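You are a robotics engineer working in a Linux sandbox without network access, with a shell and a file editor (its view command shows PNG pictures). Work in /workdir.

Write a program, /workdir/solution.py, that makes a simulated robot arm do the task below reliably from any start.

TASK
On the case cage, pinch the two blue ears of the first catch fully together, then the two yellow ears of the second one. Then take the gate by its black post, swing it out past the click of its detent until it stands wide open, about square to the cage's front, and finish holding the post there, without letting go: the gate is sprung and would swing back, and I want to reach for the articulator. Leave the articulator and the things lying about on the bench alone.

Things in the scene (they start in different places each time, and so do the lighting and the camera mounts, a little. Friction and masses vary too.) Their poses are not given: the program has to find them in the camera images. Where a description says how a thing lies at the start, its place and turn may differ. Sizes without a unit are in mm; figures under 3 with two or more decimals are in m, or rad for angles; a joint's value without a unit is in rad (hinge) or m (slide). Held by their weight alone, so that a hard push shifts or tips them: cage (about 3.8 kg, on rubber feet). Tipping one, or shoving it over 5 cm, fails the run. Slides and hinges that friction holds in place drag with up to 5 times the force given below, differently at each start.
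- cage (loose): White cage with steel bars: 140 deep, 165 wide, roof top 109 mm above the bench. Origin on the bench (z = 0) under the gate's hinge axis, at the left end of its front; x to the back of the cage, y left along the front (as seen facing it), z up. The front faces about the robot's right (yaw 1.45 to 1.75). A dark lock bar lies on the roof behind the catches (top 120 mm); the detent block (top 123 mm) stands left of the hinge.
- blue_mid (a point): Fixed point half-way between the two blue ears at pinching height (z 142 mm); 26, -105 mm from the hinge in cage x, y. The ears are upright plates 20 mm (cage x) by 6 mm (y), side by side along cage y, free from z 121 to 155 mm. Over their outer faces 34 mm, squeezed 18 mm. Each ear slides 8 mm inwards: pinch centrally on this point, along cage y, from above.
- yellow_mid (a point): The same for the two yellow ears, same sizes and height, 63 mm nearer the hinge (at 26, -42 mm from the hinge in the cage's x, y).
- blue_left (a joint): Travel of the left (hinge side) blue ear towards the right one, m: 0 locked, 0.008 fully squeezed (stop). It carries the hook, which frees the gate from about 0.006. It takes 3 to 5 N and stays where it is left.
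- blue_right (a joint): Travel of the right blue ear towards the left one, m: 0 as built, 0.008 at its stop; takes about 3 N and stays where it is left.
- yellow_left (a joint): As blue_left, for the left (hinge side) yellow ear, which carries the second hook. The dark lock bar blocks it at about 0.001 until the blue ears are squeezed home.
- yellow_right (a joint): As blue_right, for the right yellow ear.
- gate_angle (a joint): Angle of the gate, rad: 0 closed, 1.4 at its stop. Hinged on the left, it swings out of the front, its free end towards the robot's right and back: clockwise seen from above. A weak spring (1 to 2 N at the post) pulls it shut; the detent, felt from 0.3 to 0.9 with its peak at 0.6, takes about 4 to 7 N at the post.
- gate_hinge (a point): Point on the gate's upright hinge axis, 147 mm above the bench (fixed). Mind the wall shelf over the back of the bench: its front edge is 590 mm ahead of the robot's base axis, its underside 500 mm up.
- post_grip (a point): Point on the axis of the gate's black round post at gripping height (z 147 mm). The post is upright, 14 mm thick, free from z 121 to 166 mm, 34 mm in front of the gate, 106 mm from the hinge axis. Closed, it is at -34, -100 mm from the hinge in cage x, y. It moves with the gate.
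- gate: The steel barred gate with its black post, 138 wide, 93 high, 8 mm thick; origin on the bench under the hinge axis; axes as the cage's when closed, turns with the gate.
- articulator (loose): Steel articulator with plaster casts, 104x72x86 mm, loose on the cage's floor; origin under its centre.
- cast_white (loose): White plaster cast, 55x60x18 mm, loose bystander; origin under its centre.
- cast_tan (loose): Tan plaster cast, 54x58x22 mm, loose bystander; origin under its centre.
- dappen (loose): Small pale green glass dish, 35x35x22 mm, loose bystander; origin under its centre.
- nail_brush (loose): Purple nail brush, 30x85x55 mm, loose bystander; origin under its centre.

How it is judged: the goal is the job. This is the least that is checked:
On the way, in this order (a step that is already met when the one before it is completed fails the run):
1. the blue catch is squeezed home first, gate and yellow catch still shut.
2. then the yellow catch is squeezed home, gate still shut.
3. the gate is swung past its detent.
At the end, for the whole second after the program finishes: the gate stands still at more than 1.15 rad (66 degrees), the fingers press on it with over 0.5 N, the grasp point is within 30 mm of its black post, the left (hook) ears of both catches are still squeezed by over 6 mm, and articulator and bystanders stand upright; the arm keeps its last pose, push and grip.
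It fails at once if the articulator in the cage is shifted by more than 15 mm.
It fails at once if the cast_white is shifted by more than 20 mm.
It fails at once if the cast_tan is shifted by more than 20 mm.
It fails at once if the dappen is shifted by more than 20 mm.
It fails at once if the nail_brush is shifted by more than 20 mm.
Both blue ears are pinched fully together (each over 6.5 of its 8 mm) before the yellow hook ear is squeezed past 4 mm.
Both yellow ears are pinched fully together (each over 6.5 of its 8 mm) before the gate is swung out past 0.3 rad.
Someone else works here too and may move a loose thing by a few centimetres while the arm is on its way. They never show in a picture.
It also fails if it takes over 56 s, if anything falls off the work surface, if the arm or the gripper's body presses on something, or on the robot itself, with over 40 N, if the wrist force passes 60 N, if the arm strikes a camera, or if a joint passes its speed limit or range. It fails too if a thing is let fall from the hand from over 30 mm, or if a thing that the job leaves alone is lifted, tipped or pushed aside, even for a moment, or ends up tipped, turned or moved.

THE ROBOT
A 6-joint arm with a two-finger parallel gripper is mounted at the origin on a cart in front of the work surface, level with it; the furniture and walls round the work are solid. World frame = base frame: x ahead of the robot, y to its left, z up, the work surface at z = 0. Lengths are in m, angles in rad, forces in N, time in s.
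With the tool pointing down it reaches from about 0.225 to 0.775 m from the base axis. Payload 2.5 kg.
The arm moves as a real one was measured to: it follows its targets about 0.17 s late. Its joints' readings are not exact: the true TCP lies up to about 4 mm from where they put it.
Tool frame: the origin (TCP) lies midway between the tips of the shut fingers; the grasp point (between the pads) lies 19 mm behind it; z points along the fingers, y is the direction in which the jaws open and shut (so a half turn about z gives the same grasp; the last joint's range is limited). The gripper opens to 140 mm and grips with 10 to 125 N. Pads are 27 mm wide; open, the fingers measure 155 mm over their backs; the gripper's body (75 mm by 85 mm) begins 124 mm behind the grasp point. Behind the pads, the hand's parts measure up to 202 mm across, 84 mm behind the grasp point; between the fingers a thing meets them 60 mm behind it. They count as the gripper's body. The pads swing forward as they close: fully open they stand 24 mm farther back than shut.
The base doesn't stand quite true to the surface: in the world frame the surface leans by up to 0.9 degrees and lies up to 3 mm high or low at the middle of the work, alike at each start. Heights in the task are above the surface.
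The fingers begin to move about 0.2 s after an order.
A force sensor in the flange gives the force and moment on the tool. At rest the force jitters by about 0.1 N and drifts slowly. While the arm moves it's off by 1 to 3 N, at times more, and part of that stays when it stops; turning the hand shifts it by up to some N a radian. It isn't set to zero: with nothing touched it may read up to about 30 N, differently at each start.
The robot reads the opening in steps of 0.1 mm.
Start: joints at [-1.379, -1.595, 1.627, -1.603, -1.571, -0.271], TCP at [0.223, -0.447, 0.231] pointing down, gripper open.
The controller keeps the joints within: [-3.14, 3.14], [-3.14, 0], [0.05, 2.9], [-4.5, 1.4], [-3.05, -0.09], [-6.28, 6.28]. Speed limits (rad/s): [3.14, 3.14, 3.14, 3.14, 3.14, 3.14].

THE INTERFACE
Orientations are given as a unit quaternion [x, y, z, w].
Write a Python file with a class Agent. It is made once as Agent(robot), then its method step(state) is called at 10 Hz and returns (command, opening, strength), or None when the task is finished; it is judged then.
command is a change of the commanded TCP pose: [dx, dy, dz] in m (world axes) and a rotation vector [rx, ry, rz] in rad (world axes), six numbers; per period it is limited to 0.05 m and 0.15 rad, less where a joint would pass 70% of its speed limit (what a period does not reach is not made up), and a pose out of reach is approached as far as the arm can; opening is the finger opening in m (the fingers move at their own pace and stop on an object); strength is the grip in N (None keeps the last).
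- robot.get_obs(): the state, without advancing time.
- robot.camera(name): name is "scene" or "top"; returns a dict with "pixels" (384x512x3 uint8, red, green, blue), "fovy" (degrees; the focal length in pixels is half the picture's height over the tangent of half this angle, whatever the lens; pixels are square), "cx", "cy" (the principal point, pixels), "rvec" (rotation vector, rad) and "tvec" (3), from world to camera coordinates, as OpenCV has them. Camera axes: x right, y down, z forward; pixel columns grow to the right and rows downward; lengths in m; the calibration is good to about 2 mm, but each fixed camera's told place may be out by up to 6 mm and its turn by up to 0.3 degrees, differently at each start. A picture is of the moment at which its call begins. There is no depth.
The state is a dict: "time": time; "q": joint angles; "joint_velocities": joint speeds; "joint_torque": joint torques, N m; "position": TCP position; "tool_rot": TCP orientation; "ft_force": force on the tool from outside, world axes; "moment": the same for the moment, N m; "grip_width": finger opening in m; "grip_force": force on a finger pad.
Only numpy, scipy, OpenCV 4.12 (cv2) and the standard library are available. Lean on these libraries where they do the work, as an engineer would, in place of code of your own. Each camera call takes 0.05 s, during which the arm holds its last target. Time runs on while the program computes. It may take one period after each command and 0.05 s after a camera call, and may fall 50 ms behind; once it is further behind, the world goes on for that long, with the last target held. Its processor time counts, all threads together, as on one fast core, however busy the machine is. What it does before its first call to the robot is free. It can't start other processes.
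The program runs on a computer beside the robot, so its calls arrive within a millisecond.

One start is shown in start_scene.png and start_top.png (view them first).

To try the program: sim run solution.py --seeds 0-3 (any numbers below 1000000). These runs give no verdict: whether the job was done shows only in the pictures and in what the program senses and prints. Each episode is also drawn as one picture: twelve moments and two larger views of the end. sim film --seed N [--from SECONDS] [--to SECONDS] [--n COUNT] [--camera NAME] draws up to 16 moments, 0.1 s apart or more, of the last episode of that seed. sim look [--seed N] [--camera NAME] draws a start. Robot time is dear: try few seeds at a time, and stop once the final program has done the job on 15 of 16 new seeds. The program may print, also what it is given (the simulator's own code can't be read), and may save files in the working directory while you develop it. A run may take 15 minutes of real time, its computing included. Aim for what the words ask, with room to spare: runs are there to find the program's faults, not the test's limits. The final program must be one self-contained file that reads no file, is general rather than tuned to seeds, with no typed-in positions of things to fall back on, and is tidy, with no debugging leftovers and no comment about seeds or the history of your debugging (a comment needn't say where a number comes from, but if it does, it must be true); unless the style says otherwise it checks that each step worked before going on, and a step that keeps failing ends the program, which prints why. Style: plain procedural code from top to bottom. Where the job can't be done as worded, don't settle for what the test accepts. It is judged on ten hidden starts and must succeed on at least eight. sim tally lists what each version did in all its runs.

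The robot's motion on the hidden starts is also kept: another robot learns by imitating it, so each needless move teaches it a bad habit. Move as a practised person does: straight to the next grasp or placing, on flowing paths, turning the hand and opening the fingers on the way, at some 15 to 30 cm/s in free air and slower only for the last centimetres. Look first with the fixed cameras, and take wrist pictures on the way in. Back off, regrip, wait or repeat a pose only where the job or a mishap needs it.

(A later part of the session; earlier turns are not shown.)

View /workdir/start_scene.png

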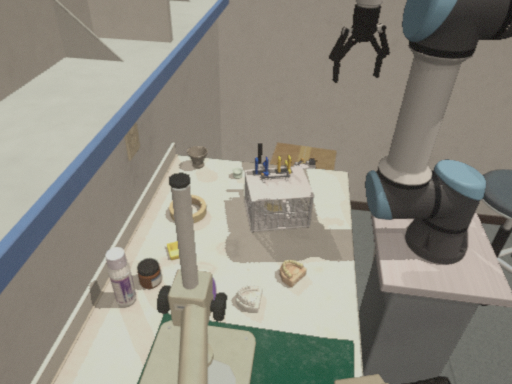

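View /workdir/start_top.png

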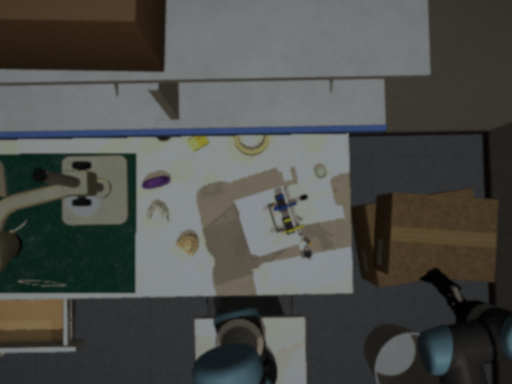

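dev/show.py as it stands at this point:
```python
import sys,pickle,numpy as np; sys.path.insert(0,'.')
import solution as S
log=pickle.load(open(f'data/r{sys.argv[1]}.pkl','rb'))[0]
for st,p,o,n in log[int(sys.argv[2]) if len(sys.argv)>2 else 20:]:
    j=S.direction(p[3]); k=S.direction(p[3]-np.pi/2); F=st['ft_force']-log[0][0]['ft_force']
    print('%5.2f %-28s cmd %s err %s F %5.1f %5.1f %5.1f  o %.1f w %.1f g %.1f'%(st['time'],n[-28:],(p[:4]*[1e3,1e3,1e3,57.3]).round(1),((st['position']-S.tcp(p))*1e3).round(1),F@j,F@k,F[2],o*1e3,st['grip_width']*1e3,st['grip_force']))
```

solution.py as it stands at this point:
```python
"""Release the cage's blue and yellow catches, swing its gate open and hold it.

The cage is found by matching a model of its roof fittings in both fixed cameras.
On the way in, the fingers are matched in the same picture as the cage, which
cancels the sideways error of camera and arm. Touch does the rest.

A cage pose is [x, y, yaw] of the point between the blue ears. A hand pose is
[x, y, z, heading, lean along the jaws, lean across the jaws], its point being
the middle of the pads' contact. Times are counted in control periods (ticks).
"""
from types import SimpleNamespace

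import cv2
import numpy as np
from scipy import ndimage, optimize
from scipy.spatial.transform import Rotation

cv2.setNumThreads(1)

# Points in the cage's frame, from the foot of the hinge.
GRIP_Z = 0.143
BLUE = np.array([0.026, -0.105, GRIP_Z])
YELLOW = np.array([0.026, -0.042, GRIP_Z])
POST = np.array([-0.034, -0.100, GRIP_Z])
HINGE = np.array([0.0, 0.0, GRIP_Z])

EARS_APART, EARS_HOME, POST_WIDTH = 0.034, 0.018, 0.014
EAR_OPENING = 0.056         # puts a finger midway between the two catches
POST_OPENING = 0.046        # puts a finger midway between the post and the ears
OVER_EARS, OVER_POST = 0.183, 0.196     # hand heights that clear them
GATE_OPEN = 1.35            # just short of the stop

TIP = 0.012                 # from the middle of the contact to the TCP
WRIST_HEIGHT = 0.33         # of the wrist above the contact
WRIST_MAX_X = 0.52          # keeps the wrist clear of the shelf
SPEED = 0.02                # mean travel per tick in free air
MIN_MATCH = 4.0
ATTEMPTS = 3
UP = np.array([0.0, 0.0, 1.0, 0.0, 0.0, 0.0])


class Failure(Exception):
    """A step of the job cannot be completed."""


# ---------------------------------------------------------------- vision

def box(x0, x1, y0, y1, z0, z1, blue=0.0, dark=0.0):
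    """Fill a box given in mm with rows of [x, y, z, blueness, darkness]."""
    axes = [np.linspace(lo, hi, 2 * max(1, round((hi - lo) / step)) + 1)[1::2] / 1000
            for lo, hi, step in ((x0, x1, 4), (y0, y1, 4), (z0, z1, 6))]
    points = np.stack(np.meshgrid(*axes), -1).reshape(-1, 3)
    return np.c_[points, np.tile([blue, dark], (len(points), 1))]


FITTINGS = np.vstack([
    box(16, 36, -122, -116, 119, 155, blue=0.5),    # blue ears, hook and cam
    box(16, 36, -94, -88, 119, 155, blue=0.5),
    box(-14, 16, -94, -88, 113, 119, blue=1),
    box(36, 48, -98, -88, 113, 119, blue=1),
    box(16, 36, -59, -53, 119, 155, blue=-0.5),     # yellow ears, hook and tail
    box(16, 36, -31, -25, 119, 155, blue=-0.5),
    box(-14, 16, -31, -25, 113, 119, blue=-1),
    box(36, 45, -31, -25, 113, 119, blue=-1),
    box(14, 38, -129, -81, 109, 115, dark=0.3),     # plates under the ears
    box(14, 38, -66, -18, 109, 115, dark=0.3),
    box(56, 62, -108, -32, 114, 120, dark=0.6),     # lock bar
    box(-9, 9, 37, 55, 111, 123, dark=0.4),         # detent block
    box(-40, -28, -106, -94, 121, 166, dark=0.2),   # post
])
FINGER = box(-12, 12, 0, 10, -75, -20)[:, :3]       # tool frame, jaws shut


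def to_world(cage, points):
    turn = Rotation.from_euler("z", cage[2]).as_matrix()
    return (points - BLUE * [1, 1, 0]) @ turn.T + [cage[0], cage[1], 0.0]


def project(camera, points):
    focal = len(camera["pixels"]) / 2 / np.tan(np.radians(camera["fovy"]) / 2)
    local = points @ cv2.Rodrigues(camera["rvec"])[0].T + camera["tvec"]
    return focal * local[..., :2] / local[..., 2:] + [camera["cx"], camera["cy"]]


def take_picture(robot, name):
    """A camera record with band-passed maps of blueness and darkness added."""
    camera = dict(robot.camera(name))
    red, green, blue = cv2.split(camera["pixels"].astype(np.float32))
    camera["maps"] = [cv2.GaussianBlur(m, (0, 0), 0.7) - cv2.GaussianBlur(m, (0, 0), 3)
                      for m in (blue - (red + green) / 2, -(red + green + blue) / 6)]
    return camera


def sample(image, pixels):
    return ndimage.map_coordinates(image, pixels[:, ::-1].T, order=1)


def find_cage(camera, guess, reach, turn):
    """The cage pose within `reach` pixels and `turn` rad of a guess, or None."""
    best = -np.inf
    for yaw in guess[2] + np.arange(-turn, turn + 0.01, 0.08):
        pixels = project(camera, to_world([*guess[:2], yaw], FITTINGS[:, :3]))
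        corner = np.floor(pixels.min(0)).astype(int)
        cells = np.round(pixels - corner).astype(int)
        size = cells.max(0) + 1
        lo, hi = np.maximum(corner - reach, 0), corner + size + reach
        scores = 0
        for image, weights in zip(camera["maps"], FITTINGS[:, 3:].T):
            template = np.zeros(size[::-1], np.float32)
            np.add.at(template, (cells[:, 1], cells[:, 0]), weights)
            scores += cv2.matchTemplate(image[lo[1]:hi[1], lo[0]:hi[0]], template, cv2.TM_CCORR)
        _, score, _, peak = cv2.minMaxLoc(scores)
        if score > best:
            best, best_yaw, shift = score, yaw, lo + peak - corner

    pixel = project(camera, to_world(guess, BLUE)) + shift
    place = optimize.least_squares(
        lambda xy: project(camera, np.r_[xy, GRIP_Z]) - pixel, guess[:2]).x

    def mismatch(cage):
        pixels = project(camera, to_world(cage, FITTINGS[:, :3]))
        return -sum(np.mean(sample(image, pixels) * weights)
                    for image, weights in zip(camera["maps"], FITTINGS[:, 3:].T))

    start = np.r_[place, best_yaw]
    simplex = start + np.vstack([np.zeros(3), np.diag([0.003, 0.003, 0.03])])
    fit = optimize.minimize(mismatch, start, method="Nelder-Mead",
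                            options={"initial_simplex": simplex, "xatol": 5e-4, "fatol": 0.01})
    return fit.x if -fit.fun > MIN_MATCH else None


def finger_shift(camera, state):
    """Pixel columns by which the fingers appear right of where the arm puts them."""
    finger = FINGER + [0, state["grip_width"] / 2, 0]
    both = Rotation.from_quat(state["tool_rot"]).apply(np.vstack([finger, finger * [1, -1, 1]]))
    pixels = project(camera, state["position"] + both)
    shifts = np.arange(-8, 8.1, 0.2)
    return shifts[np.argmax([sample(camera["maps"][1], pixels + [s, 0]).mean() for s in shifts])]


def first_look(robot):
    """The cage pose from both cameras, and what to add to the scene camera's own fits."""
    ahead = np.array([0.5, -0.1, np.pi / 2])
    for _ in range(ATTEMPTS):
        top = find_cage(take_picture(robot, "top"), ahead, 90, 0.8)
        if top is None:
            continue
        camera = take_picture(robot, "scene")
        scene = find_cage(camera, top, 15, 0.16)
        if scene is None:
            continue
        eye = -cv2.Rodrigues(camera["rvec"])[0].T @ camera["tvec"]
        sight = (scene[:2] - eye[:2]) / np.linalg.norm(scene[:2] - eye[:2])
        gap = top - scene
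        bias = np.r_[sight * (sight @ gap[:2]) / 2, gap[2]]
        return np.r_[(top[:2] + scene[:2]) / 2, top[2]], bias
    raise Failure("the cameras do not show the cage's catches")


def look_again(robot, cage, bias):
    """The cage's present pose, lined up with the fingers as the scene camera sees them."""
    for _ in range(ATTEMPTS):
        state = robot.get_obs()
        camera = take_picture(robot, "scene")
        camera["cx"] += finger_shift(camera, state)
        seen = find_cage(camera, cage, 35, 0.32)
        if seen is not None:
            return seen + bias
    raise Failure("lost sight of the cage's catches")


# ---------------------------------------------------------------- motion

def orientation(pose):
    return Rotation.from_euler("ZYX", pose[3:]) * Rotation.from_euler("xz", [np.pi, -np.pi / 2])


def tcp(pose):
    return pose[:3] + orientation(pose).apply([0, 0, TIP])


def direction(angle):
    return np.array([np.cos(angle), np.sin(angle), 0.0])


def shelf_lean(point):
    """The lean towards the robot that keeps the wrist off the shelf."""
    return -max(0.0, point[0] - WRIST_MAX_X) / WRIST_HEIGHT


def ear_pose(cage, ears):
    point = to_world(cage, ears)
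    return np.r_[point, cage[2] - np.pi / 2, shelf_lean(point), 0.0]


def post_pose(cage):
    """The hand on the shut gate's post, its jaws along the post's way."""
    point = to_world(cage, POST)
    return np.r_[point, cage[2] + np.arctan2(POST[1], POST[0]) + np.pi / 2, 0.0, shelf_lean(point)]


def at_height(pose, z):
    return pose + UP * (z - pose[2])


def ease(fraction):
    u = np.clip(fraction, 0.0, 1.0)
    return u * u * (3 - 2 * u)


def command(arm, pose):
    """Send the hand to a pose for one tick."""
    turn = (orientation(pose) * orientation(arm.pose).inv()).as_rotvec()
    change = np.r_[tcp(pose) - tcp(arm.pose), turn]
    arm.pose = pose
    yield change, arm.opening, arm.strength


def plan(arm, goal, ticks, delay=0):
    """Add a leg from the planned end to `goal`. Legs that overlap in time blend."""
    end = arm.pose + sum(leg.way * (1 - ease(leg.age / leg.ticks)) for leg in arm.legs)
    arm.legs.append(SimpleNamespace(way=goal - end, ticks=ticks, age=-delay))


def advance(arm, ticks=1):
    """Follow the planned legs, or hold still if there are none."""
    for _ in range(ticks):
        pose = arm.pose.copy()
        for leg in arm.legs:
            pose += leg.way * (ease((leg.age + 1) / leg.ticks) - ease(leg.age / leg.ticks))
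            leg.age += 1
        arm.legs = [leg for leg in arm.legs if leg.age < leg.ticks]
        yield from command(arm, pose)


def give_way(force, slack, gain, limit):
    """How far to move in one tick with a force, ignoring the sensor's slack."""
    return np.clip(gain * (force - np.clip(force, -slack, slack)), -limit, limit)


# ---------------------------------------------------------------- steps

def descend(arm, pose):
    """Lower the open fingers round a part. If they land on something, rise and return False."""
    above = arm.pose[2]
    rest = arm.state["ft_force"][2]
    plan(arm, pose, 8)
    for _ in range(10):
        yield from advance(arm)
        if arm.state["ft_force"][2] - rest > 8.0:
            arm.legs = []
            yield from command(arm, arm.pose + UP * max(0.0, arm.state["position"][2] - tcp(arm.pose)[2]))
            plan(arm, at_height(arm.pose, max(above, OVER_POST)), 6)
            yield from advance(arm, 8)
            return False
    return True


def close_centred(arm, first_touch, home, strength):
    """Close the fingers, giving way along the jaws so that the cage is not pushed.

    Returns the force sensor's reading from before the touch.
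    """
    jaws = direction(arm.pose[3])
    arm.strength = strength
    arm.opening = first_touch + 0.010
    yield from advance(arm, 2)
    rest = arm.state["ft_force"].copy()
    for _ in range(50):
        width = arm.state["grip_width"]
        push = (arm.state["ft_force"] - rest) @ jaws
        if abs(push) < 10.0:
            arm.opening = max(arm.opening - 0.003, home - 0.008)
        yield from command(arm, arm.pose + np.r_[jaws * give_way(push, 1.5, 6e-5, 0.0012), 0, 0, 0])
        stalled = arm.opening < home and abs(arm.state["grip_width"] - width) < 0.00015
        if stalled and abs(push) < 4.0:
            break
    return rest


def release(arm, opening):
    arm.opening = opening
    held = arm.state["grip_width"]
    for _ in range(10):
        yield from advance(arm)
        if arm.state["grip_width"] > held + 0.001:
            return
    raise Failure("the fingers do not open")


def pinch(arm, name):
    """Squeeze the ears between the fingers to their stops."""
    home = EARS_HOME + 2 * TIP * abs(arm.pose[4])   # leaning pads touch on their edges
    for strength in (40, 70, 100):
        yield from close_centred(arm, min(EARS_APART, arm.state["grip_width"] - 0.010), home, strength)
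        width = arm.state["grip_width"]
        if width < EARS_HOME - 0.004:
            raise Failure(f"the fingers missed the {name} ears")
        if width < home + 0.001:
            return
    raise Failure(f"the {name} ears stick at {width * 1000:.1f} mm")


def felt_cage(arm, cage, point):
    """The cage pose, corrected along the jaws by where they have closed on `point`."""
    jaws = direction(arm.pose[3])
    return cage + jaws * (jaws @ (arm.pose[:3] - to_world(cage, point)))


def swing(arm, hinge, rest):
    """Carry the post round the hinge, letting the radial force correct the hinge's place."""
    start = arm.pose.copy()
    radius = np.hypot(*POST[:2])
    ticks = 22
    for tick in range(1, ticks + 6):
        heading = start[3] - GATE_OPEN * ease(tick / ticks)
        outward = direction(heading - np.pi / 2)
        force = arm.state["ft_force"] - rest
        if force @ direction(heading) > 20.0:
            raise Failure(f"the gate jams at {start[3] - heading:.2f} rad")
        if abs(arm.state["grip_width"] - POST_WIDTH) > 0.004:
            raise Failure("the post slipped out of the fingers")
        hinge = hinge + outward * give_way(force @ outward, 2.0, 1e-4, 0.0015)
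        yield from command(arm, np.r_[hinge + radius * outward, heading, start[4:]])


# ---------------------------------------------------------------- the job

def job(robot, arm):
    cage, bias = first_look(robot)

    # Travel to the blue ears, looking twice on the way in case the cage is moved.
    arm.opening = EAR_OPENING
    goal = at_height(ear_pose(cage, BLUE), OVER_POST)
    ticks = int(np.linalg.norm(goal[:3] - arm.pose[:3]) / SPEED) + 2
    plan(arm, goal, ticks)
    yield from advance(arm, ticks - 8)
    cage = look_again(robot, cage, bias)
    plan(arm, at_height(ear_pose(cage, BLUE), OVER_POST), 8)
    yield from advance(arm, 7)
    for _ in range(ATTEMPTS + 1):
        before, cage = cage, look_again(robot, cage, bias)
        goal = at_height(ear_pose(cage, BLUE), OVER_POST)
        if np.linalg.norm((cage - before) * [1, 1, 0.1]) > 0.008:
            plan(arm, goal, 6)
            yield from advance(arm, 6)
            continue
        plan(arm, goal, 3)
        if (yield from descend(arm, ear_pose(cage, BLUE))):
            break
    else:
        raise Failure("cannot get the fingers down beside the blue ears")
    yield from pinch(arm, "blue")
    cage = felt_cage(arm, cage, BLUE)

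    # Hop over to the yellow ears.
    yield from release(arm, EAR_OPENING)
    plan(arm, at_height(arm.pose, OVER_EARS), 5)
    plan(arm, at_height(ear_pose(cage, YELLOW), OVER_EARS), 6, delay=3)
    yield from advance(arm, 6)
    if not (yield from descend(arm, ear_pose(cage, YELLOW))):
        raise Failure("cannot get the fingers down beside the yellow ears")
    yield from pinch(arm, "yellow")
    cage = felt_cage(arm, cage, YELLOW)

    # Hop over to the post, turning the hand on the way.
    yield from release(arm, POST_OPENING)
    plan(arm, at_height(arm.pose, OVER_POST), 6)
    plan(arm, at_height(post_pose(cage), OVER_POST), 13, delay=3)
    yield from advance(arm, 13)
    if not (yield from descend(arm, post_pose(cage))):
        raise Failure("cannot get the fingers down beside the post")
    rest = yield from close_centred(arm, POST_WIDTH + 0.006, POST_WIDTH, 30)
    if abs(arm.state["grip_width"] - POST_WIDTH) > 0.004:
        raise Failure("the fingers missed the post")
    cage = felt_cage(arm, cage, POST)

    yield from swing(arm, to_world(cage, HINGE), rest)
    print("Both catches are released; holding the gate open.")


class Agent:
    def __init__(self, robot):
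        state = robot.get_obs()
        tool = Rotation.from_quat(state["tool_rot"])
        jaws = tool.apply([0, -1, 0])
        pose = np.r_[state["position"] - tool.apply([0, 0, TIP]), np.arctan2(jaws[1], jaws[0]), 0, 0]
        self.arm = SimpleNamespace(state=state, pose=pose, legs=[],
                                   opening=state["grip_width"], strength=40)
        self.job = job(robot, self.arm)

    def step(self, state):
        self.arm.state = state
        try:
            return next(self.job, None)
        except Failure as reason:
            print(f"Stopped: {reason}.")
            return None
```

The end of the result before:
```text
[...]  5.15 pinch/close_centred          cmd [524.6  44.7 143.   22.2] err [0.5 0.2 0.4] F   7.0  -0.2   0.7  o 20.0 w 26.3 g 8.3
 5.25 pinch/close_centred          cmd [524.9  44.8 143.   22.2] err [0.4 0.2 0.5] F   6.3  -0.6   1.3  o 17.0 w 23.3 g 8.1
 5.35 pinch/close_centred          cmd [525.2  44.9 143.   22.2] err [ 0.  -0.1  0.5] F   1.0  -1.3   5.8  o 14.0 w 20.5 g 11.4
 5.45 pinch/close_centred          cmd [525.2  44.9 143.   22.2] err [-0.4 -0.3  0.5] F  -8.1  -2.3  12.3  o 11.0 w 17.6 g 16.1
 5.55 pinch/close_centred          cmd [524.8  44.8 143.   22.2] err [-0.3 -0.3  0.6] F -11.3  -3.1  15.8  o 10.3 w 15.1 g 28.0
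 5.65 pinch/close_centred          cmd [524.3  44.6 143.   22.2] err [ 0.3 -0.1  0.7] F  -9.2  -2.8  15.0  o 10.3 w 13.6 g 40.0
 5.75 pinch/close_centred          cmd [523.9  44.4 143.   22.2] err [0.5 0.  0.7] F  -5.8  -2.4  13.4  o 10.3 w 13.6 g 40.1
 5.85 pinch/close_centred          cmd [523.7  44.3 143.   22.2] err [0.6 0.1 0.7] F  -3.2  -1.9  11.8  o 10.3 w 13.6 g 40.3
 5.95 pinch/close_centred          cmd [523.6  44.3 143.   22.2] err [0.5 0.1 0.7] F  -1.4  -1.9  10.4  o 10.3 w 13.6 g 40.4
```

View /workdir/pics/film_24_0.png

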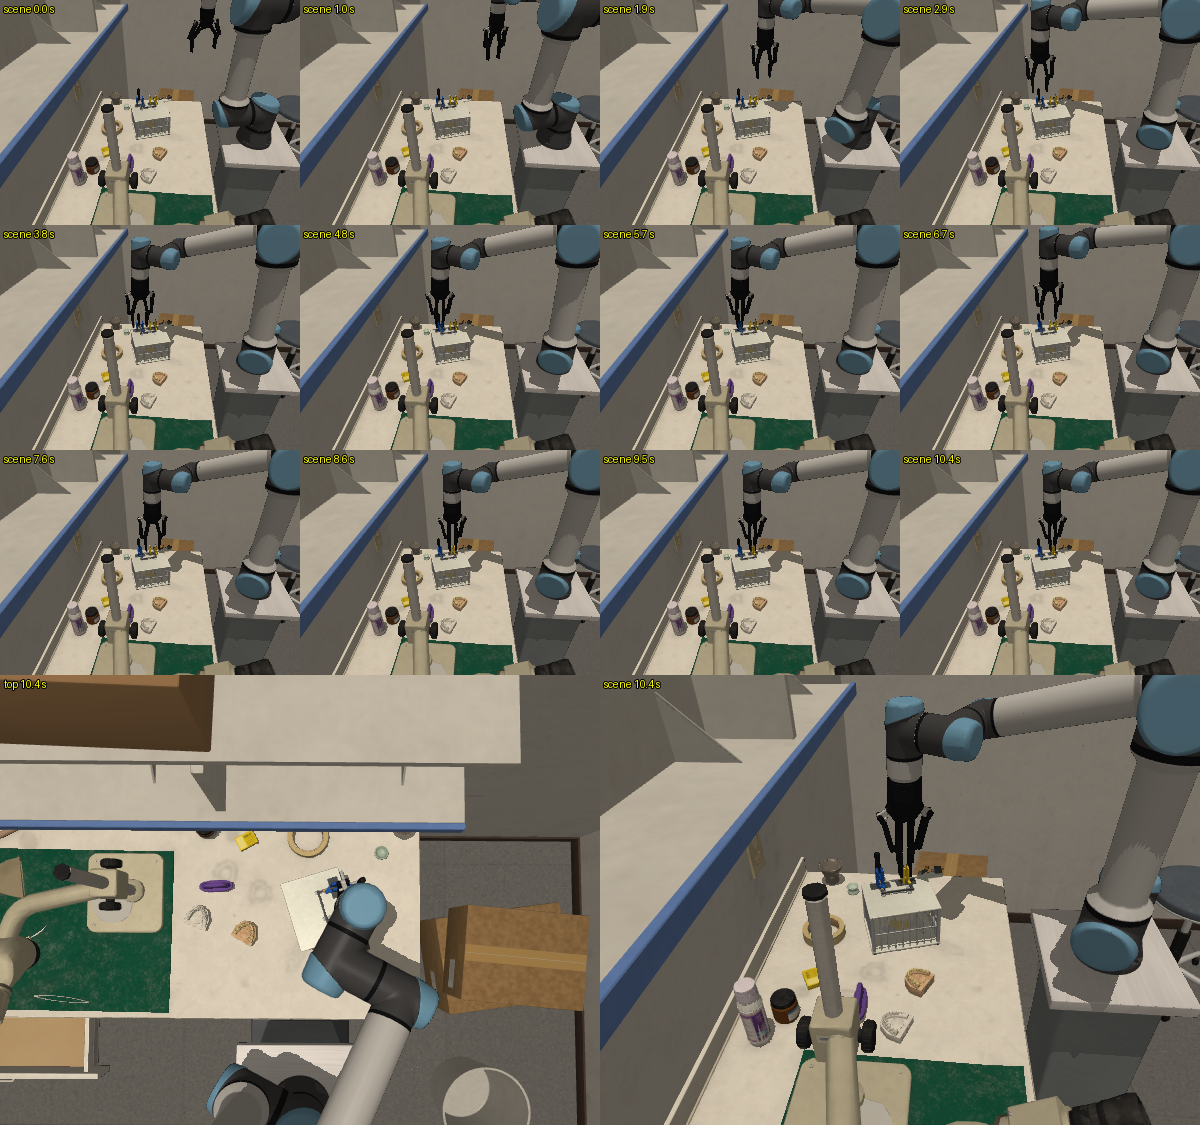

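```bash
cd /workdir; python3 - <<'E'
s=open('solution.py').read()
a=s.index('def descend'); b=s.index('def felt_cage')
s=s[:a]+'''def held_width(state):
    """The width of what is between the pads: the opening reads low under load."""
    return state["grip_width"] + FINGER_FLEX * state["grip_force"]


def holds_post(state):
    return state["grip_force"] > 10.0 and abs(held_width(state) - POST_WIDTH) < 0.004


def descend(arm, pose):
    """Lower the open fingers round a part. If they land on something, rise and return False."""
    rest = arm.state["ft_force"][2]
    plan(arm, pose, 8)
    for _ in range(8):
        yield from advance(arm)
        if arm.state["ft_force"][2] - rest > 8.0:
            arm.legs = []
            yield from command(arm, at_height(arm.pose, arm.state["position"][2] + TIP))
            plan(arm, at_height(arm.pose, OVER_POST), 5)
            yield from advance(arm, 7)
            return False
    return True


def close_in(arm, width):
    """Bring the pads near a part and return the force sensor's reading before they touch."""
    arm.opening = width + 0.010
    yield from advance(arm, 2)
    return arm.state["ft_force"].copy()


def squeeze(arm, rest, strength):
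    """Close the fingers, giving way along the jaws so that the cage is not pushed."""
    jaws = direction(arm.pose[3])
    arm.strength = strength
    for _ in range(50):
        push = (arm.state["ft_force"] - rest) @ jaws
        firm = arm.state["grip_force"] > 0.9 * strength
        if (firm and abs(push) < 5.0) or arm.state["grip_width"] < 0.002:
            return
        if abs(push) < 10.0:
            arm.opening = max(arm.opening - 0.003, 0.0)
        yield from command(arm, arm.pose + np.r_[jaws * give_way(push, 1.5, 5e-5, 0.0012), 0, 0, 0])


def release(arm, opening):
    arm.opening = opening
    for _ in range(10):
        yield from advance(arm)
        if arm.state["grip_force"] < 1.0:
            return
    raise Failure("the fingers do not open")


def pinch(arm, name):
    """Squeeze the ears between the fingers to their stops, harder if they stick."""
    home = EARS_HOME + 2 * TIP * abs(arm.pose[4])   # leaning pads touch on their edges
    rest = yield from close_in(arm, EARS_APART)
    for strength in (40, 70, 100):
        yield from squeeze(arm, rest, strength)
        width = held_width(arm.state)
        if width < EARS_HOME - 0.005:
            raise Failure(f"the fingers missed the {name} ears")
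        if width < home + 0.001:
            return
    raise Failure(f"the {name} ears stick at {width * 1000:.1f} mm")


'''+s[b:]
s=s.replace('''        if abs(arm.state["grip_width"] - POST_WIDTH) > 0.004:
            raise Failure("the post sl''','''        if not holds_post(arm.state):
            raise Failure("the post sl''')
s=s.replace('''    rest = yield from close_centred(arm, POST_WIDTH + 0.006, POST_WIDTH, 30)
    if abs(arm.state["grip_width"] - POST_WIDTH) > 0.004:
''','''    rest = yield from close_in(arm, POST_WIDTH + 0.004)
    yield from squeeze(arm, rest, 30)
    if not holds_post(arm.state):
''')
s=s.replace('''WRIST_HEIGHT =''','''FINGER_FLEX = 1.1e-4        # m per N of grip
WRIST_HEIGHT =''',1)
open('solution.py','w').write(s)
E
cat solution.py dev/logger.py > dev/t.py; sim run dev/t.py --seeds 1-2
```

```text
seed 1: ran (16.75 s)
  peaks (forces smoothed over 0.04 s; joint_speed as a share of its limit): {'wrist_N': 18.14, 'joint_speed': 0.46}
  printed:
    Both catches are released; holding the gate open.
    144283030965
    first_look [[0.5256, 0.0445, 1.961], [-0.0002, 0.0016, 0.0122]]
    finger_shift -1.4
    look_again [0.5253, 0.0445, 1.9621]
    finger_shift -1.8
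    look_again [0.5243, 0.0445, 1.9583]
    felt_cage [0.5238, 0.0443, 1.9583]
    felt_cage [0.5235, 0.0442, 1.9583]
    felt_cage [0.5236, 0.0424, 1.9583]
seed 2: ran (16.75 s)
  peaks (forces smoothed over 0.04 s; joint_speed as a share of its limit): {'wrist_N': 19.84, 'joint_speed': 0.46}
  printed:
    Both catches are released; holding the gate open.
    147148510025
    first_look [[0.5452, -0.0242, 1.7788], [0.0013, -0.0073, 0.0131]]
    finger_shift 0.6
    look_again [0.5439, -0.0246, 1.7779]
    finger_shift 0.6
    look_again [0.5439, -0.0246, 1.7755]
    felt_cage [0.5431, -0.0248, 1.7755]
    felt_cage [0.5429, -0.0249, 1.7755]
    felt_cage [0.5425, -0.0276, 1.7755]
seed 1 drawn, picture: /workdir/pics/film_26_1.png
seed 2 drawn, picture: /workdir/pics/film_26_2.png
2 run
```

```bash
cd /workdir; python3 dev/show.py 147148510025 32
```

View /workdir/pics/film_26_2.png

```text
 3.45 descend/advance              cmd [543.9 -24.6 159.8  11.7] err [ 0.1 -0.1 14.8] F  -0.7   0.1   0.6  o 56.0 w 56.0 g 0.0
 3.55 descend/advance              cmd [543.9 -24.6 151.3  11.7] err [ 0.1 -0.  14. ] F   0.1   0.7   0.9  o 56.0 w 56.0 g 0.0
 3.65 descend/advance              cmd [543.9 -24.6 145.3  11.7] err [ 0.  -0.  11.2] F  -0.5   1.1   0.1  o 56.0 w 56.0 g 0.0
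 3.75 descend/advance              cmd [543.9 -24.6 143.   11.7] err [-0.   0.   6.5] F  -1.1   0.2   1.0  o 56.0 w 56.0 g 0.0
 3.85 pinch/close_in/advance       cmd [543.9 -24.6 143.   11.7] err [-0.   0.   2.4] F  -0.4   0.2   1.4  o 44.0 w 56.0 g 0.0
 3.95 pinch/close_in/advance       cmd [543.9 -24.6 143.   11.7] err [-0.1  0.   0.7] F  -0.2   0.4   1.2  o 44.0 w 56.0 g 0.0
 4.05 pinch/squeeze                cmd [543.9 -24.6 143.   11.7] err [-0.   0.   0.2] F  -0.0   1.1   1.0  o 41.0 w 44.1 g 0.0
 4.15 pinch/squeeze                cmd [543.9 -24.6 143.   11.7] err [-0.   0.   0.1] F  -0.1   0.7   1.0  o 38.0 w 44.0 g 0.0
 4.25 pinch/squeeze                cmd [543.9 -24.6 143.   11.7] err [-0.  0.  0.] F  -0.2   0.8   0.7  o 35.0 w 41.0 g 0.0
 4.35 pinch/squeeze                cmd [543.9 -24.6 143.   11.7] err [-0.1 -0.  -0. ] F  -1.2   0.7   1.9  o 32.0 w 38.1 g 0.6
 4.45 pinch/squeeze                cmd [543.9 -24.6 143.   11.7] err [-0.6 -0.2 -0. ] F  -6.6  -0.2   6.6  o 29.0 w 35.2 g 3.6
 4.55 pinch/squeeze                cmd [543.6 -24.7 143.   11.7] err [0.3 0.  0.2] F   0.7   0.3   3.1  o 26.0 w 32.3 g 7.8
 4.65 pinch/squeeze                cmd [543.6 -24.7 143.   11.7] err [0.5 0.  0.3] F   3.2   0.6   2.6  o 23.0 w 29.4 g 9.2
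 4.75 pinch/squeeze                cmd [543.7 -24.7 143.   11.7] err [0.5 0.  0.4] F   2.5   0.3   3.6  o 20.0 w 26.4 g 9.4
 4.85 pinch/squeeze                cmd [543.8 -24.7 143.   11.7] err [0.5 0.  0.5] F   3.2   0.4   4.3  o 17.0 w 23.3 g 9.5
 4.95 pinch/squeeze                cmd [543.9 -24.6 143.   11.7] err [ 0.  -0.1  0.4] F  -1.8  -0.4   6.9  o 14.0 w 20.5 g 11.8
 5.05 pinch/squeeze                cmd [543.9 -24.6 143.   11.7] err [-0.5 -0.2  0.3] F  -8.9  -1.4  11.0  o 11.0 w 17.6 g 16.6
 5.15 pinch/squeeze                cmd [543.5 -24.7 143.   11.7] err [-0.  -0.1  0.5] F  -7.3  -1.4  11.9  o 8.0 w 15.3 g 35.0
 5.25 pinch/squeeze                cmd [543.3 -24.8 143.   11.7] err [ 0.2 -0.1  0.5] F  -5.3  -1.1  11.2  o 5.0 w 14.7 g 39.7
 5.35 pinch/squeeze                cmd [543.1 -24.8 143.   11.7] err [ 0.2 -0.1  0.5] F  -3.6  -0.9  10.3  o 2.0 w 14.7 g 39.8
 5.45 release/advance              cmd [543.1 -24.8 143.   11.7] err [ 0.2 -0.1  0.5] F  -1.9  -0.4   9.2  o 56.0 w 14.7 g 39.9
 5.55 release/advance              cmd [543.1 -24.8 143.   11.7] err [ 0.1 -0.1  0.5] F  -1.8  -0.3   8.9  o 56.0 w 14.7 g 39.9
 5.65 release/advance              cmd [543.1 -24.8 143.   11.7] err [-0.   0.   0.1] F   0.2   0.2   0.1  o 56.0 w 37.1 g 0.0
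 5.75 advance                      cmd [543.1 -24.8 147.2  11.7] err [-0.1  0.  -3.9] F  -0.1   0.9   0.2  o 56.0 w 55.8 g 0.0
 5.85 advance                      cmd [543.1 -24.8 157.1  11.7] err [ -0.1   0.  -11.1] F  -0.6   1.1  -0.4  o 56.0 w 56.0 g 0.0
 5.95 advance                      cmd [543.1 -24.8 168.9  11.7] err [ -0.1   0.  -16. ] F  -0.5   0.3  -1.2  o 56.0 w 56.0 g 0.0
 6.05 advance                      cmd [538.5 -25.8 178.8  11.7] err [  4.3   0.8 -16.1] F  -1.1  -0.0   0.4  o 56.0 w 56.0 g 0.0
 6.15 advance                      cmd [527.1 -28.1 183.   11.7] err [ 12.8   2.5 -10.5] F   0.8  -0.1   0.1  o 56.0 w 56.0 g 0.0
 6.25 advance                      cmd [512.2 -31.2 183.   11.7] err [19.7  3.9 -3.9] F   0.7   1.6   0.3  o 56.0 w 56.0 g 0.0
 6.35 descend/advance              cmd [497.4 -34.3 181.3  11.7] err [22.5  4.5  0.4] F   0.2  -0.6   0.5  o 56.0 w 56.0 g 0.0
 6.45 descend/advance              cmd [486.  -36.7 176.8  11.7] err [20.2  4.   4.6] F  -0.1   0.7   1.1  o 56.0 w 56.0 g 0.0
 6.55 descend/advance              cmd [481.4 -37.6 170.3  11.7] err [12.6  2.5  8.1] F   0.4   0.8   0.3  o 56.0 w 56.0 g 0.0
 6.65 descend/advance              cmd [481.4 -37.6 163.   11.7] err [ 4.9  0.9 10.4] F  -0.6   0.8  -0.2  o 56.0 w 56.0 g 0.0
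 6.75 descend/advance              cmd [481.4 -37.6 155.7  11.7] err [ 1.7  0.3 11.2] F   0.9   0.5   0.5  o 56.0 w 56.0 g 0.0
 6.85 descend/advance              cmd [481.4 -37.6 149.2  11.7] err [ 0.6  0.1 10.6] F   0.3   0.9   1.0  o 56.0 w 56.0 g 0.0
 6.95 descend/advance              cmd [481.4 -37.6 144.7  11.7] err [0.2 0.  8.5] F  -0.2   0.4   0.3  o 56.0 w 56.0 g 0.0
 7.05 descend/advance              cmd [481.4 -37.6 143.   11.7] err [0.  0.  4.9] F  -0.5   0.8   0.4  o 56.0 w 56.0 g 0.0
 7.15 pinch/close_in/advance       cmd [481.4 -37.6 143.   11.7] err [-0.   0.   1.8] F  -0.1   0.2   0.8  o 44.0 w 56.0 g 0.0
 7.25 pinch/close_in/advance       cmd [481.4 -37.6 143.   11.7] err [-0.   0.   0.6] F  -1.3   0.3   0.3  o 44.0 w 56.0 g 0.0
 7.35 pinch/squeeze                cmd [481.4 -37.6 143.   11.7] err [-0.   0.   0.2] F  -1.0   0.0   0.7  o 41.0 w 44.1 g 0.0
 7.45 pinch/squeeze                cmd [481.4 -37.6 143.   11.7] err [-0.   0.   0.1] F  -0.9   0.1   0.6  o 38.0 w 44.0 g 0.0
 7.55 pinch/squeeze                cmd [481.4 -37.6 143.   11.7] err [-0.  0.  0.] F  -0.8   0.1   0.8  o 35.0 w 41.0 g 0.0
 7.65 pinch/squeeze                cmd [481.4 -37.6 143.   11.7] err [-0.  0. -0.] F  -1.1   0.3   0.6  o 32.0 w 38.0 g 0.0
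 7.75 pinch/squeeze                cmd [481.4 -37.6 143.   11.7] err [-0. -0. -0.] F  -1.7  -0.1   0.8  o 29.0 w 35.0 g 0.3
 7.85 pinch/squeeze                cmd [481.4 -37.6 143.   11.7] err [0.2 0.  0.1] F   0.7  -0.3   0.9  o 26.0 w 32.2 g 5.4
 7.95 pinch/squeeze                cmd [481.4 -37.6 143.   11.7] err [0.6 0.1 0.2] F   5.2   0.4  -0.3  o 23.0 w 29.3 g 7.6
 8.05 pinch/squeeze                cmd [481.7 -37.6 143.   11.7] err [0.5 0.1 0.3] F   5.4   0.4   0.9  o 20.0 w 26.3 g 7.7
 8.15 pinch/squeeze                cmd [481.9 -37.5 143.   11.7] err [0.4 0.1 0.4] F   5.5  -0.2   2.4  o 17.0 w 23.3 g 7.5
 8.25 pinch/squeeze                cmd [482.2 -37.5 143.   11.7] err [0.2 0.1 0.5] F   1.9  -1.0   5.4  o 14.0 w 20.4 g 9.3
 8.35 pinch/squeeze                cmd [482.3 -37.4 143.   11.7] err [-0.4 -0.1  0.5] F  -6.8  -2.0  12.8  o 11.0 w 17.6 g 14.1
 8.45 pinch/squeeze                cmd [482.1 -37.5 143.   11.7] err [-0.3 -0.2  0.6] F -10.5  -2.5  16.2  o 8.0 w 15.1 g 27.1
 8.55 pinch/squeeze                cmd [481.7 -37.6 143.   11.7] err [ 0.1 -0.1  0.7] F  -9.1  -2.4  16.1  o 5.0 w 13.5 g 40.0
 8.65 pinch/squeeze                cmd [481.4 -37.6 143.   11.7] err [ 0.3 -0.1  0.7] F  -6.9  -1.7  14.7  o 2.0 w 13.5 g 40.0
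 8.75 pinch/squeeze                cmd [481.2 -37.7 143.   11.7] err [ 0.4 -0.   0.7] F  -5.2  -1.5  13.1  o 0.0 w 13.5 g 40.1
 8.85 release/advance              cmd [481.2 -37.7 143.   11.7] err [ 0.3 -0.1  0.7] F  -3.3  -1.4  12.1  o 46.0 w 13.5 g 40.2
 8.95 release/advance              cmd [481.2 -37.7 143.   11.7] err [ 0.3 -0.1  0.7] F  -2.6  -1.2  11.8  o 46.0 w 13.5 g 40.2
 9.05 release/advance              cmd [481.2 -37.7 143.   11.7] err [0.  0.  0.1] F  -0.0   1.2   0.2  o 46.0 w 36.0 g 0.0
 9.15 advance                      cmd [481.2 -37.7 146.9  11.7] err [-0.1  0.  -3.6] F  -0.1   1.5  -0.4  o 46.0 w 46.0 g 0.0
 9.25 advance                      cmd [481.2 -37.7 156.7  11.7] err [ -0.1   0.  -10.8] F   0.2   0.8  -1.4  o 46.0 w 46.0 g 0.0
 9.35 advance                      cmd [481.2 -37.7 169.5  11.7] err [ -0.1   0.  -16.7] F   0.5   0.2  -0.1  o 46.0 w 46.0 g 0.0
 9.45 advance                      cmd [482.3 -38.4 182.3  12.9] err [ -1.    0.7 -19.1] F  -0.3   0.7  -0.3  o 46.0 w 46.0 g 0.0
 9.55 advance                      cmd [485.6 -40.7 192.1  16.3] err [ -3.3   2.4 -17. ] F  -0.2   0.3  -0.5  o 46.0 w 46.0 g 0.0
 9.65 advance                      cmd [490.5 -44.  196.   21.4] err [ -5.9   4.2 -10.5] F   0.1   1.6   0.8  o 46.0 w 46.0 g 0.0
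 9.75 advance                      cmd [496.8 -48.3 196.   27.8] err [-8.3  5.8 -3.9] F  -0.5   0.6   0.5  o 46.0 w 46.0 g 0.0
 9.85 advance                      cmd [503.9 -53.2 196.   35.2] err [-10.2   7.   -1.2] F  -0.3   0.0  -0.3  o 46.0 w 46.0 g 0.0
 9.95 advance                      cmd [511.7 -58.4 196.   43.2] err [-11.6   7.9  -0.3] F  -0.3  -0.2  -0.0  o 46.0 w 46.0 g 0.0
10.05 advance                      cmd [519.6 -63.8 196.   51.4] err [-12.3   8.4  -0.1] F   0.3  -0.0   1.1  o 46.0 w 46.0 g 0.0
10.15 advance                      cmd [527.4 -69.1 196.   59.5] err [-12.4   8.4  -0. ] F  -0.3  -0.8  -0.4  o 46.0 w 46.0 g 0.0
10.25 advance                      cmd [534.6 -74.  196.   66.9] err [-11.9   8.   -0. ] F  -1.0   0.1   0.0  o 46.0 w 46.0 g 0.0
10.35 advance                      cmd [540.8 -78.3 196.   73.3] err [-10.8   7.2  -0. ] F   0.3  -0.6  -0.3  o 46.0 w 46.0 g 0.0
10.45 descend/advance              cmd [545.8 -81.6 193.7  78.4] err [-9.   6.   2.1] F   0.9  -0.6   0.2  o 46.0 w 46.0 g 0.0
10.55 descend/advance              cmd [549.  -83.8 187.7  81.8] err [-6.6  4.4  6.5] F   1.0   0.0   0.4  o 46.0 w 46.0 g 0.0
10.65 descend/advance              cmd [550.2 -84.6 179.2  83. ] err [-3.6  2.4 10.8] F   1.4   0.7   0.5  o 46.0 w 46.0 g 0.0
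10.75 descend/advance              cmd [550.2 -84.6 169.5  83. ] err [-1.3  0.8 13.7] F   0.7   0.4   0.3  o 46.0 w 46.0 g 0.0
10.85 descend/advance              cmd [550.2 -84.6 159.8  83. ] err [-0.3  0.2 14.8] F  -0.1  -0.4   0.8  o 46.0 w 46.0 g 0.0
10.95 descend/advance              cmd [550.2 -84.6 151.3  83. ] err [-0.  0. 14.] F   0.4   0.4   0.5  o 46.0 w 46.0 g 0.0
11.05 descend/advance              cmd [550.2 -84.6 145.3  83. ] err [-0.  -0.  11.2] F   1.4  -0.0   0.8  o 46.0 w 46.0 g 0.0
11.15 descend/advance              cmd [550.2 -84.6 143.   83. ] err [-0.   0.   6.5] F   1.4  -0.3  -0.4  o 46.0 w 46.0 g 0.0
11.25 close_in/advance             cmd [550.2 -84.6 143.   83. ] err [-0.   0.   2.4] F   1.0  -0.9   0.2  o 28.0 w 46.0 g 0.0
11.35 close_in/advance             cmd [550.2 -84.6 143.   83. ] err [-0.1  0.   0.7] F   0.6  -0.1   0.9  o 28.0 w 46.0 g 0.0
11.45 squeeze                      cmd [550.2 -84.6 143.   83. ] err [-0.   0.   0.2] F   0.2  -0.4   0.6  o 25.0 w 28.4 g 0.0
11.55 squeeze                      cmd [550.2 -84.6 143.   83. ] err [-0.   0.   0.1] F   0.7  -0.3   1.1  o 22.0 w 28.1 g 0.0
11.65 squeeze                      cmd [550.2 -84.6 143.   83. ] err [0. 0. 0.] F   0.2  -0.6   1.2  o 19.0 w 25.0 g 0.0
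11.75 squeeze                      cmd [550.2 -84.6 143.   83. ] err [ 0. -0.  0.] F   0.4  -0.2   0.9  o 16.0 w 22.0 g 0.0
11.85 squeeze                      cmd [550.2 -84.6 143.   83. ] err [-0.  -0.6  0.1] F  -3.7   0.0   1.5  o 13.0 w 19.1 g 2.2
11.95 squeeze                      cmd [550.2 -84.8 143.   83. ] err [-0.1 -1.1  0.2] F  -8.4  -0.2   1.8  o 10.0 w 16.2 g 4.5
12.05 squeeze                      cmd [550.1 -85.1 143.   83. ] err [-0.1 -1.4  0.3] F -12.0   0.1   1.7  o 7.0 w 13.4 g 10.6
12.15 squeeze                      cmd [550.  -85.7 143.   83. ] err [-0.  -1.   0.3] F -10.4  -0.5   2.8  o 7.0 w 12.4 g 30.2
12.25 squeeze                      cmd [550.  -86.1 143.   83. ] err [ 0.  -0.8  0.3] F  -9.1  -0.2   2.5  o 7.0 w 12.4 g 30.1
12.35 squeeze                      cmd [549.9 -86.5 143.   83. ] err [ 0.1 -0.6  0.3] F  -7.7   0.1   2.6  o 4.0 w 12.4 g 30.1
12.45 squeeze                      cmd [549.9 -86.9 143.   83. ] err [ 0.1 -0.5  0.3] F  -6.2  -0.3   2.5  o 1.0 w 12.4 g 30.0
12.55 squeeze                      cmd [549.9 -87.1 143.   83. ] err [ 0.1 -0.4  0.3] F  -5.3  -0.3   2.5  o 0.0 w 12.4 g 30.0
12.65 squeeze                      cmd [549.8 -87.4 143.   83. ] err [ 0.1 -0.4  0.3] F  -4.2  -0.5   2.7  o 0.0 w 12.4 g 30.1
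12.75 swing                        cmd [549.7 -88.2 143.   82.5] err [0.2 0.3 0.3] F  -2.8  -0.2   2.7  o 0.0 w 12.4 g 30.1
12.85 swing                        cmd [549.4 -90.7 143.   81.2] err [0.5 2.3 0.3] F  -0.0  -1.0   3.6  o 0.0 w 12.4 g 30.1
12.95 swing                        cmd [548.7 -94.5 143.   79. ] err [1.  4.9 0.2] F   2.2   0.3   3.1  o 0.0 w 12.4 g 30.1
13.05 swing                        cmd [547.6 -99.6 143.   76.2] err [1.6 7.  0.2] F   3.7   1.0   2.3  o 0.0 w 12.4 g 30.1
13.15 swing                        cmd [ 545.9 -105.7  143.    72.8] err [2.5 8.8 0.3] F   3.1   2.0   2.3  o 0.0 w 12.4 g 30.0
13.25 swing                        cmd [ 543.5 -112.6  143.    68.8] err [ 3.6 10.2  0.3] F   4.4   2.3   2.2  o 0.0 w 12.4 g 30.0
13.35 swing                        cmd [ 540.3 -120.   143.    64.4] err [ 4.9 11.2  0.3] F   3.5   4.5  -0.6  o 0.0 w 12.4 g 29.9
13.45 swing                        cmd [ 536.4 -127.8  143.    59.7] err [ 6.2 11.9  0.4] F   3.5   4.5   0.3  o 0.0 w 12.4 g 29.9
13.55 swing                        cmd [ 531.7 -135.7  143.    54.7] err [ 7.6 12.2  0.4] F   4.2   5.0  -0.1  o 0.0 w 12.4 g 29.9
13.65 swing                        cmd [ 526.  -143.4  143.    49.5] err [ 9.  12.2  0.4] F   7.0   6.7  -0.3  o 0.0 w 12.4 g 29.9
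13.75 swing                        cmd [ 519.7 -150.8  143.    44.3] err [10.3 12.   0.4] F   7.0   5.8  -0.9  o 0.0 w 12.4 g 30.1
13.85 swing                        cmd [ 512.7 -157.6  143.    39. ] err [11.2 11.1  0.3] F   4.0   3.8   1.2  o 0.0 w 12.4 g 30.3
13.95 swing                        cmd [ 505.2 -163.4  143.    33.8] err [11.9  9.9  0.3] F   2.6  -0.4   3.5  o 0.0 w 12.4 g 30.5
14.05 swing                        cmd [ 497.3 -168.2  143.    28.8] err [12.5  8.6  0.3] F   4.1  -1.3   4.2  o 0.0 w 12.4 g 30.6
14.15 swing                        cmd [ 489.5 -172.1  143.    24.1] err [12.7  7.2  0.4] F   4.2  -1.0   4.6  o 0.0 w 12.4 g 30.6
14.25 swing                        cmd [ 482.  -175.1  143.    19.7] err [12.5  5.8  0.4] F   3.4  -1.4   4.5  o 0.0 w 12.4 g 30.7
14.35 swing                        cmd [ 475.  -177.3  143.    15.8] err [11.9  4.4  0.4] F   2.8  -1.1   4.5  o 0.0 w 12.4 g 30.8
14.45 swing                        cmd [ 468.9 -178.8  143.    12.3] err [10.9  3.2  0.4] F   3.3  -1.9   5.0  o 0.0 w 12.4 g 30.8
14.55 swing                        cmd [ 463.8 -179.8  143.     9.5] err [9.5 2.3 0.5] F   2.6  -2.7   4.9  o 0.0 w 12.4 g 30.9
14.65 swing                        cmd [ 459.9 -180.4  143.     7.4] err [7.8 1.5 0.5] F   3.5  -2.4   6.2  o 0.0 w 12.4 g 30.9
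14.75 swing                        cmd [ 457.5 -180.7  143.     6.1] err [5.8 0.9 0.5] F   3.8  -2.3   6.4  o 0.0 w 12.4 g 31.0
14.85 swing                        cmd [ 456.6 -180.7  143.     5.6] err [3.4 0.5 0.5] F   3.2  -2.5   6.1  o 0.0 w 12.4 g 31.0
14.95 swing                        cmd [ 456.6 -180.7  143.     5.6] err [1.6 0.3 0.5] F   3.4  -2.7   6.5  o 0.0 w 12.4 g 31.1
15.05 swing                        cmd [ 456.6 -180.7  143.     5.6] err [1.  0.2 0.6] F   3.5  -3.0   6.9  o 0.0 w 12.4 g 31.1
15.15 swing                        cmd [ 456.6 -180.7  143.     5.6] err [0.7 0.1 0.6] F   2.8  -3.1   7.2  o 0.0 w 12.4 g 31.1
15.25 swing                        cmd [ 456.6 -180.6  143.     5.6] err [0.6 0.  0.6] F   3.1  -2.7   6.6  o 0.0 w 12.4 g 31.1
15.35 swing                        cmd [ 456.6 -180.6  143.     5.6] err [0.6 0.1 0.6] F   2.6  -2.8   6.4  o 0.0 w 12.4 g 31.1
```

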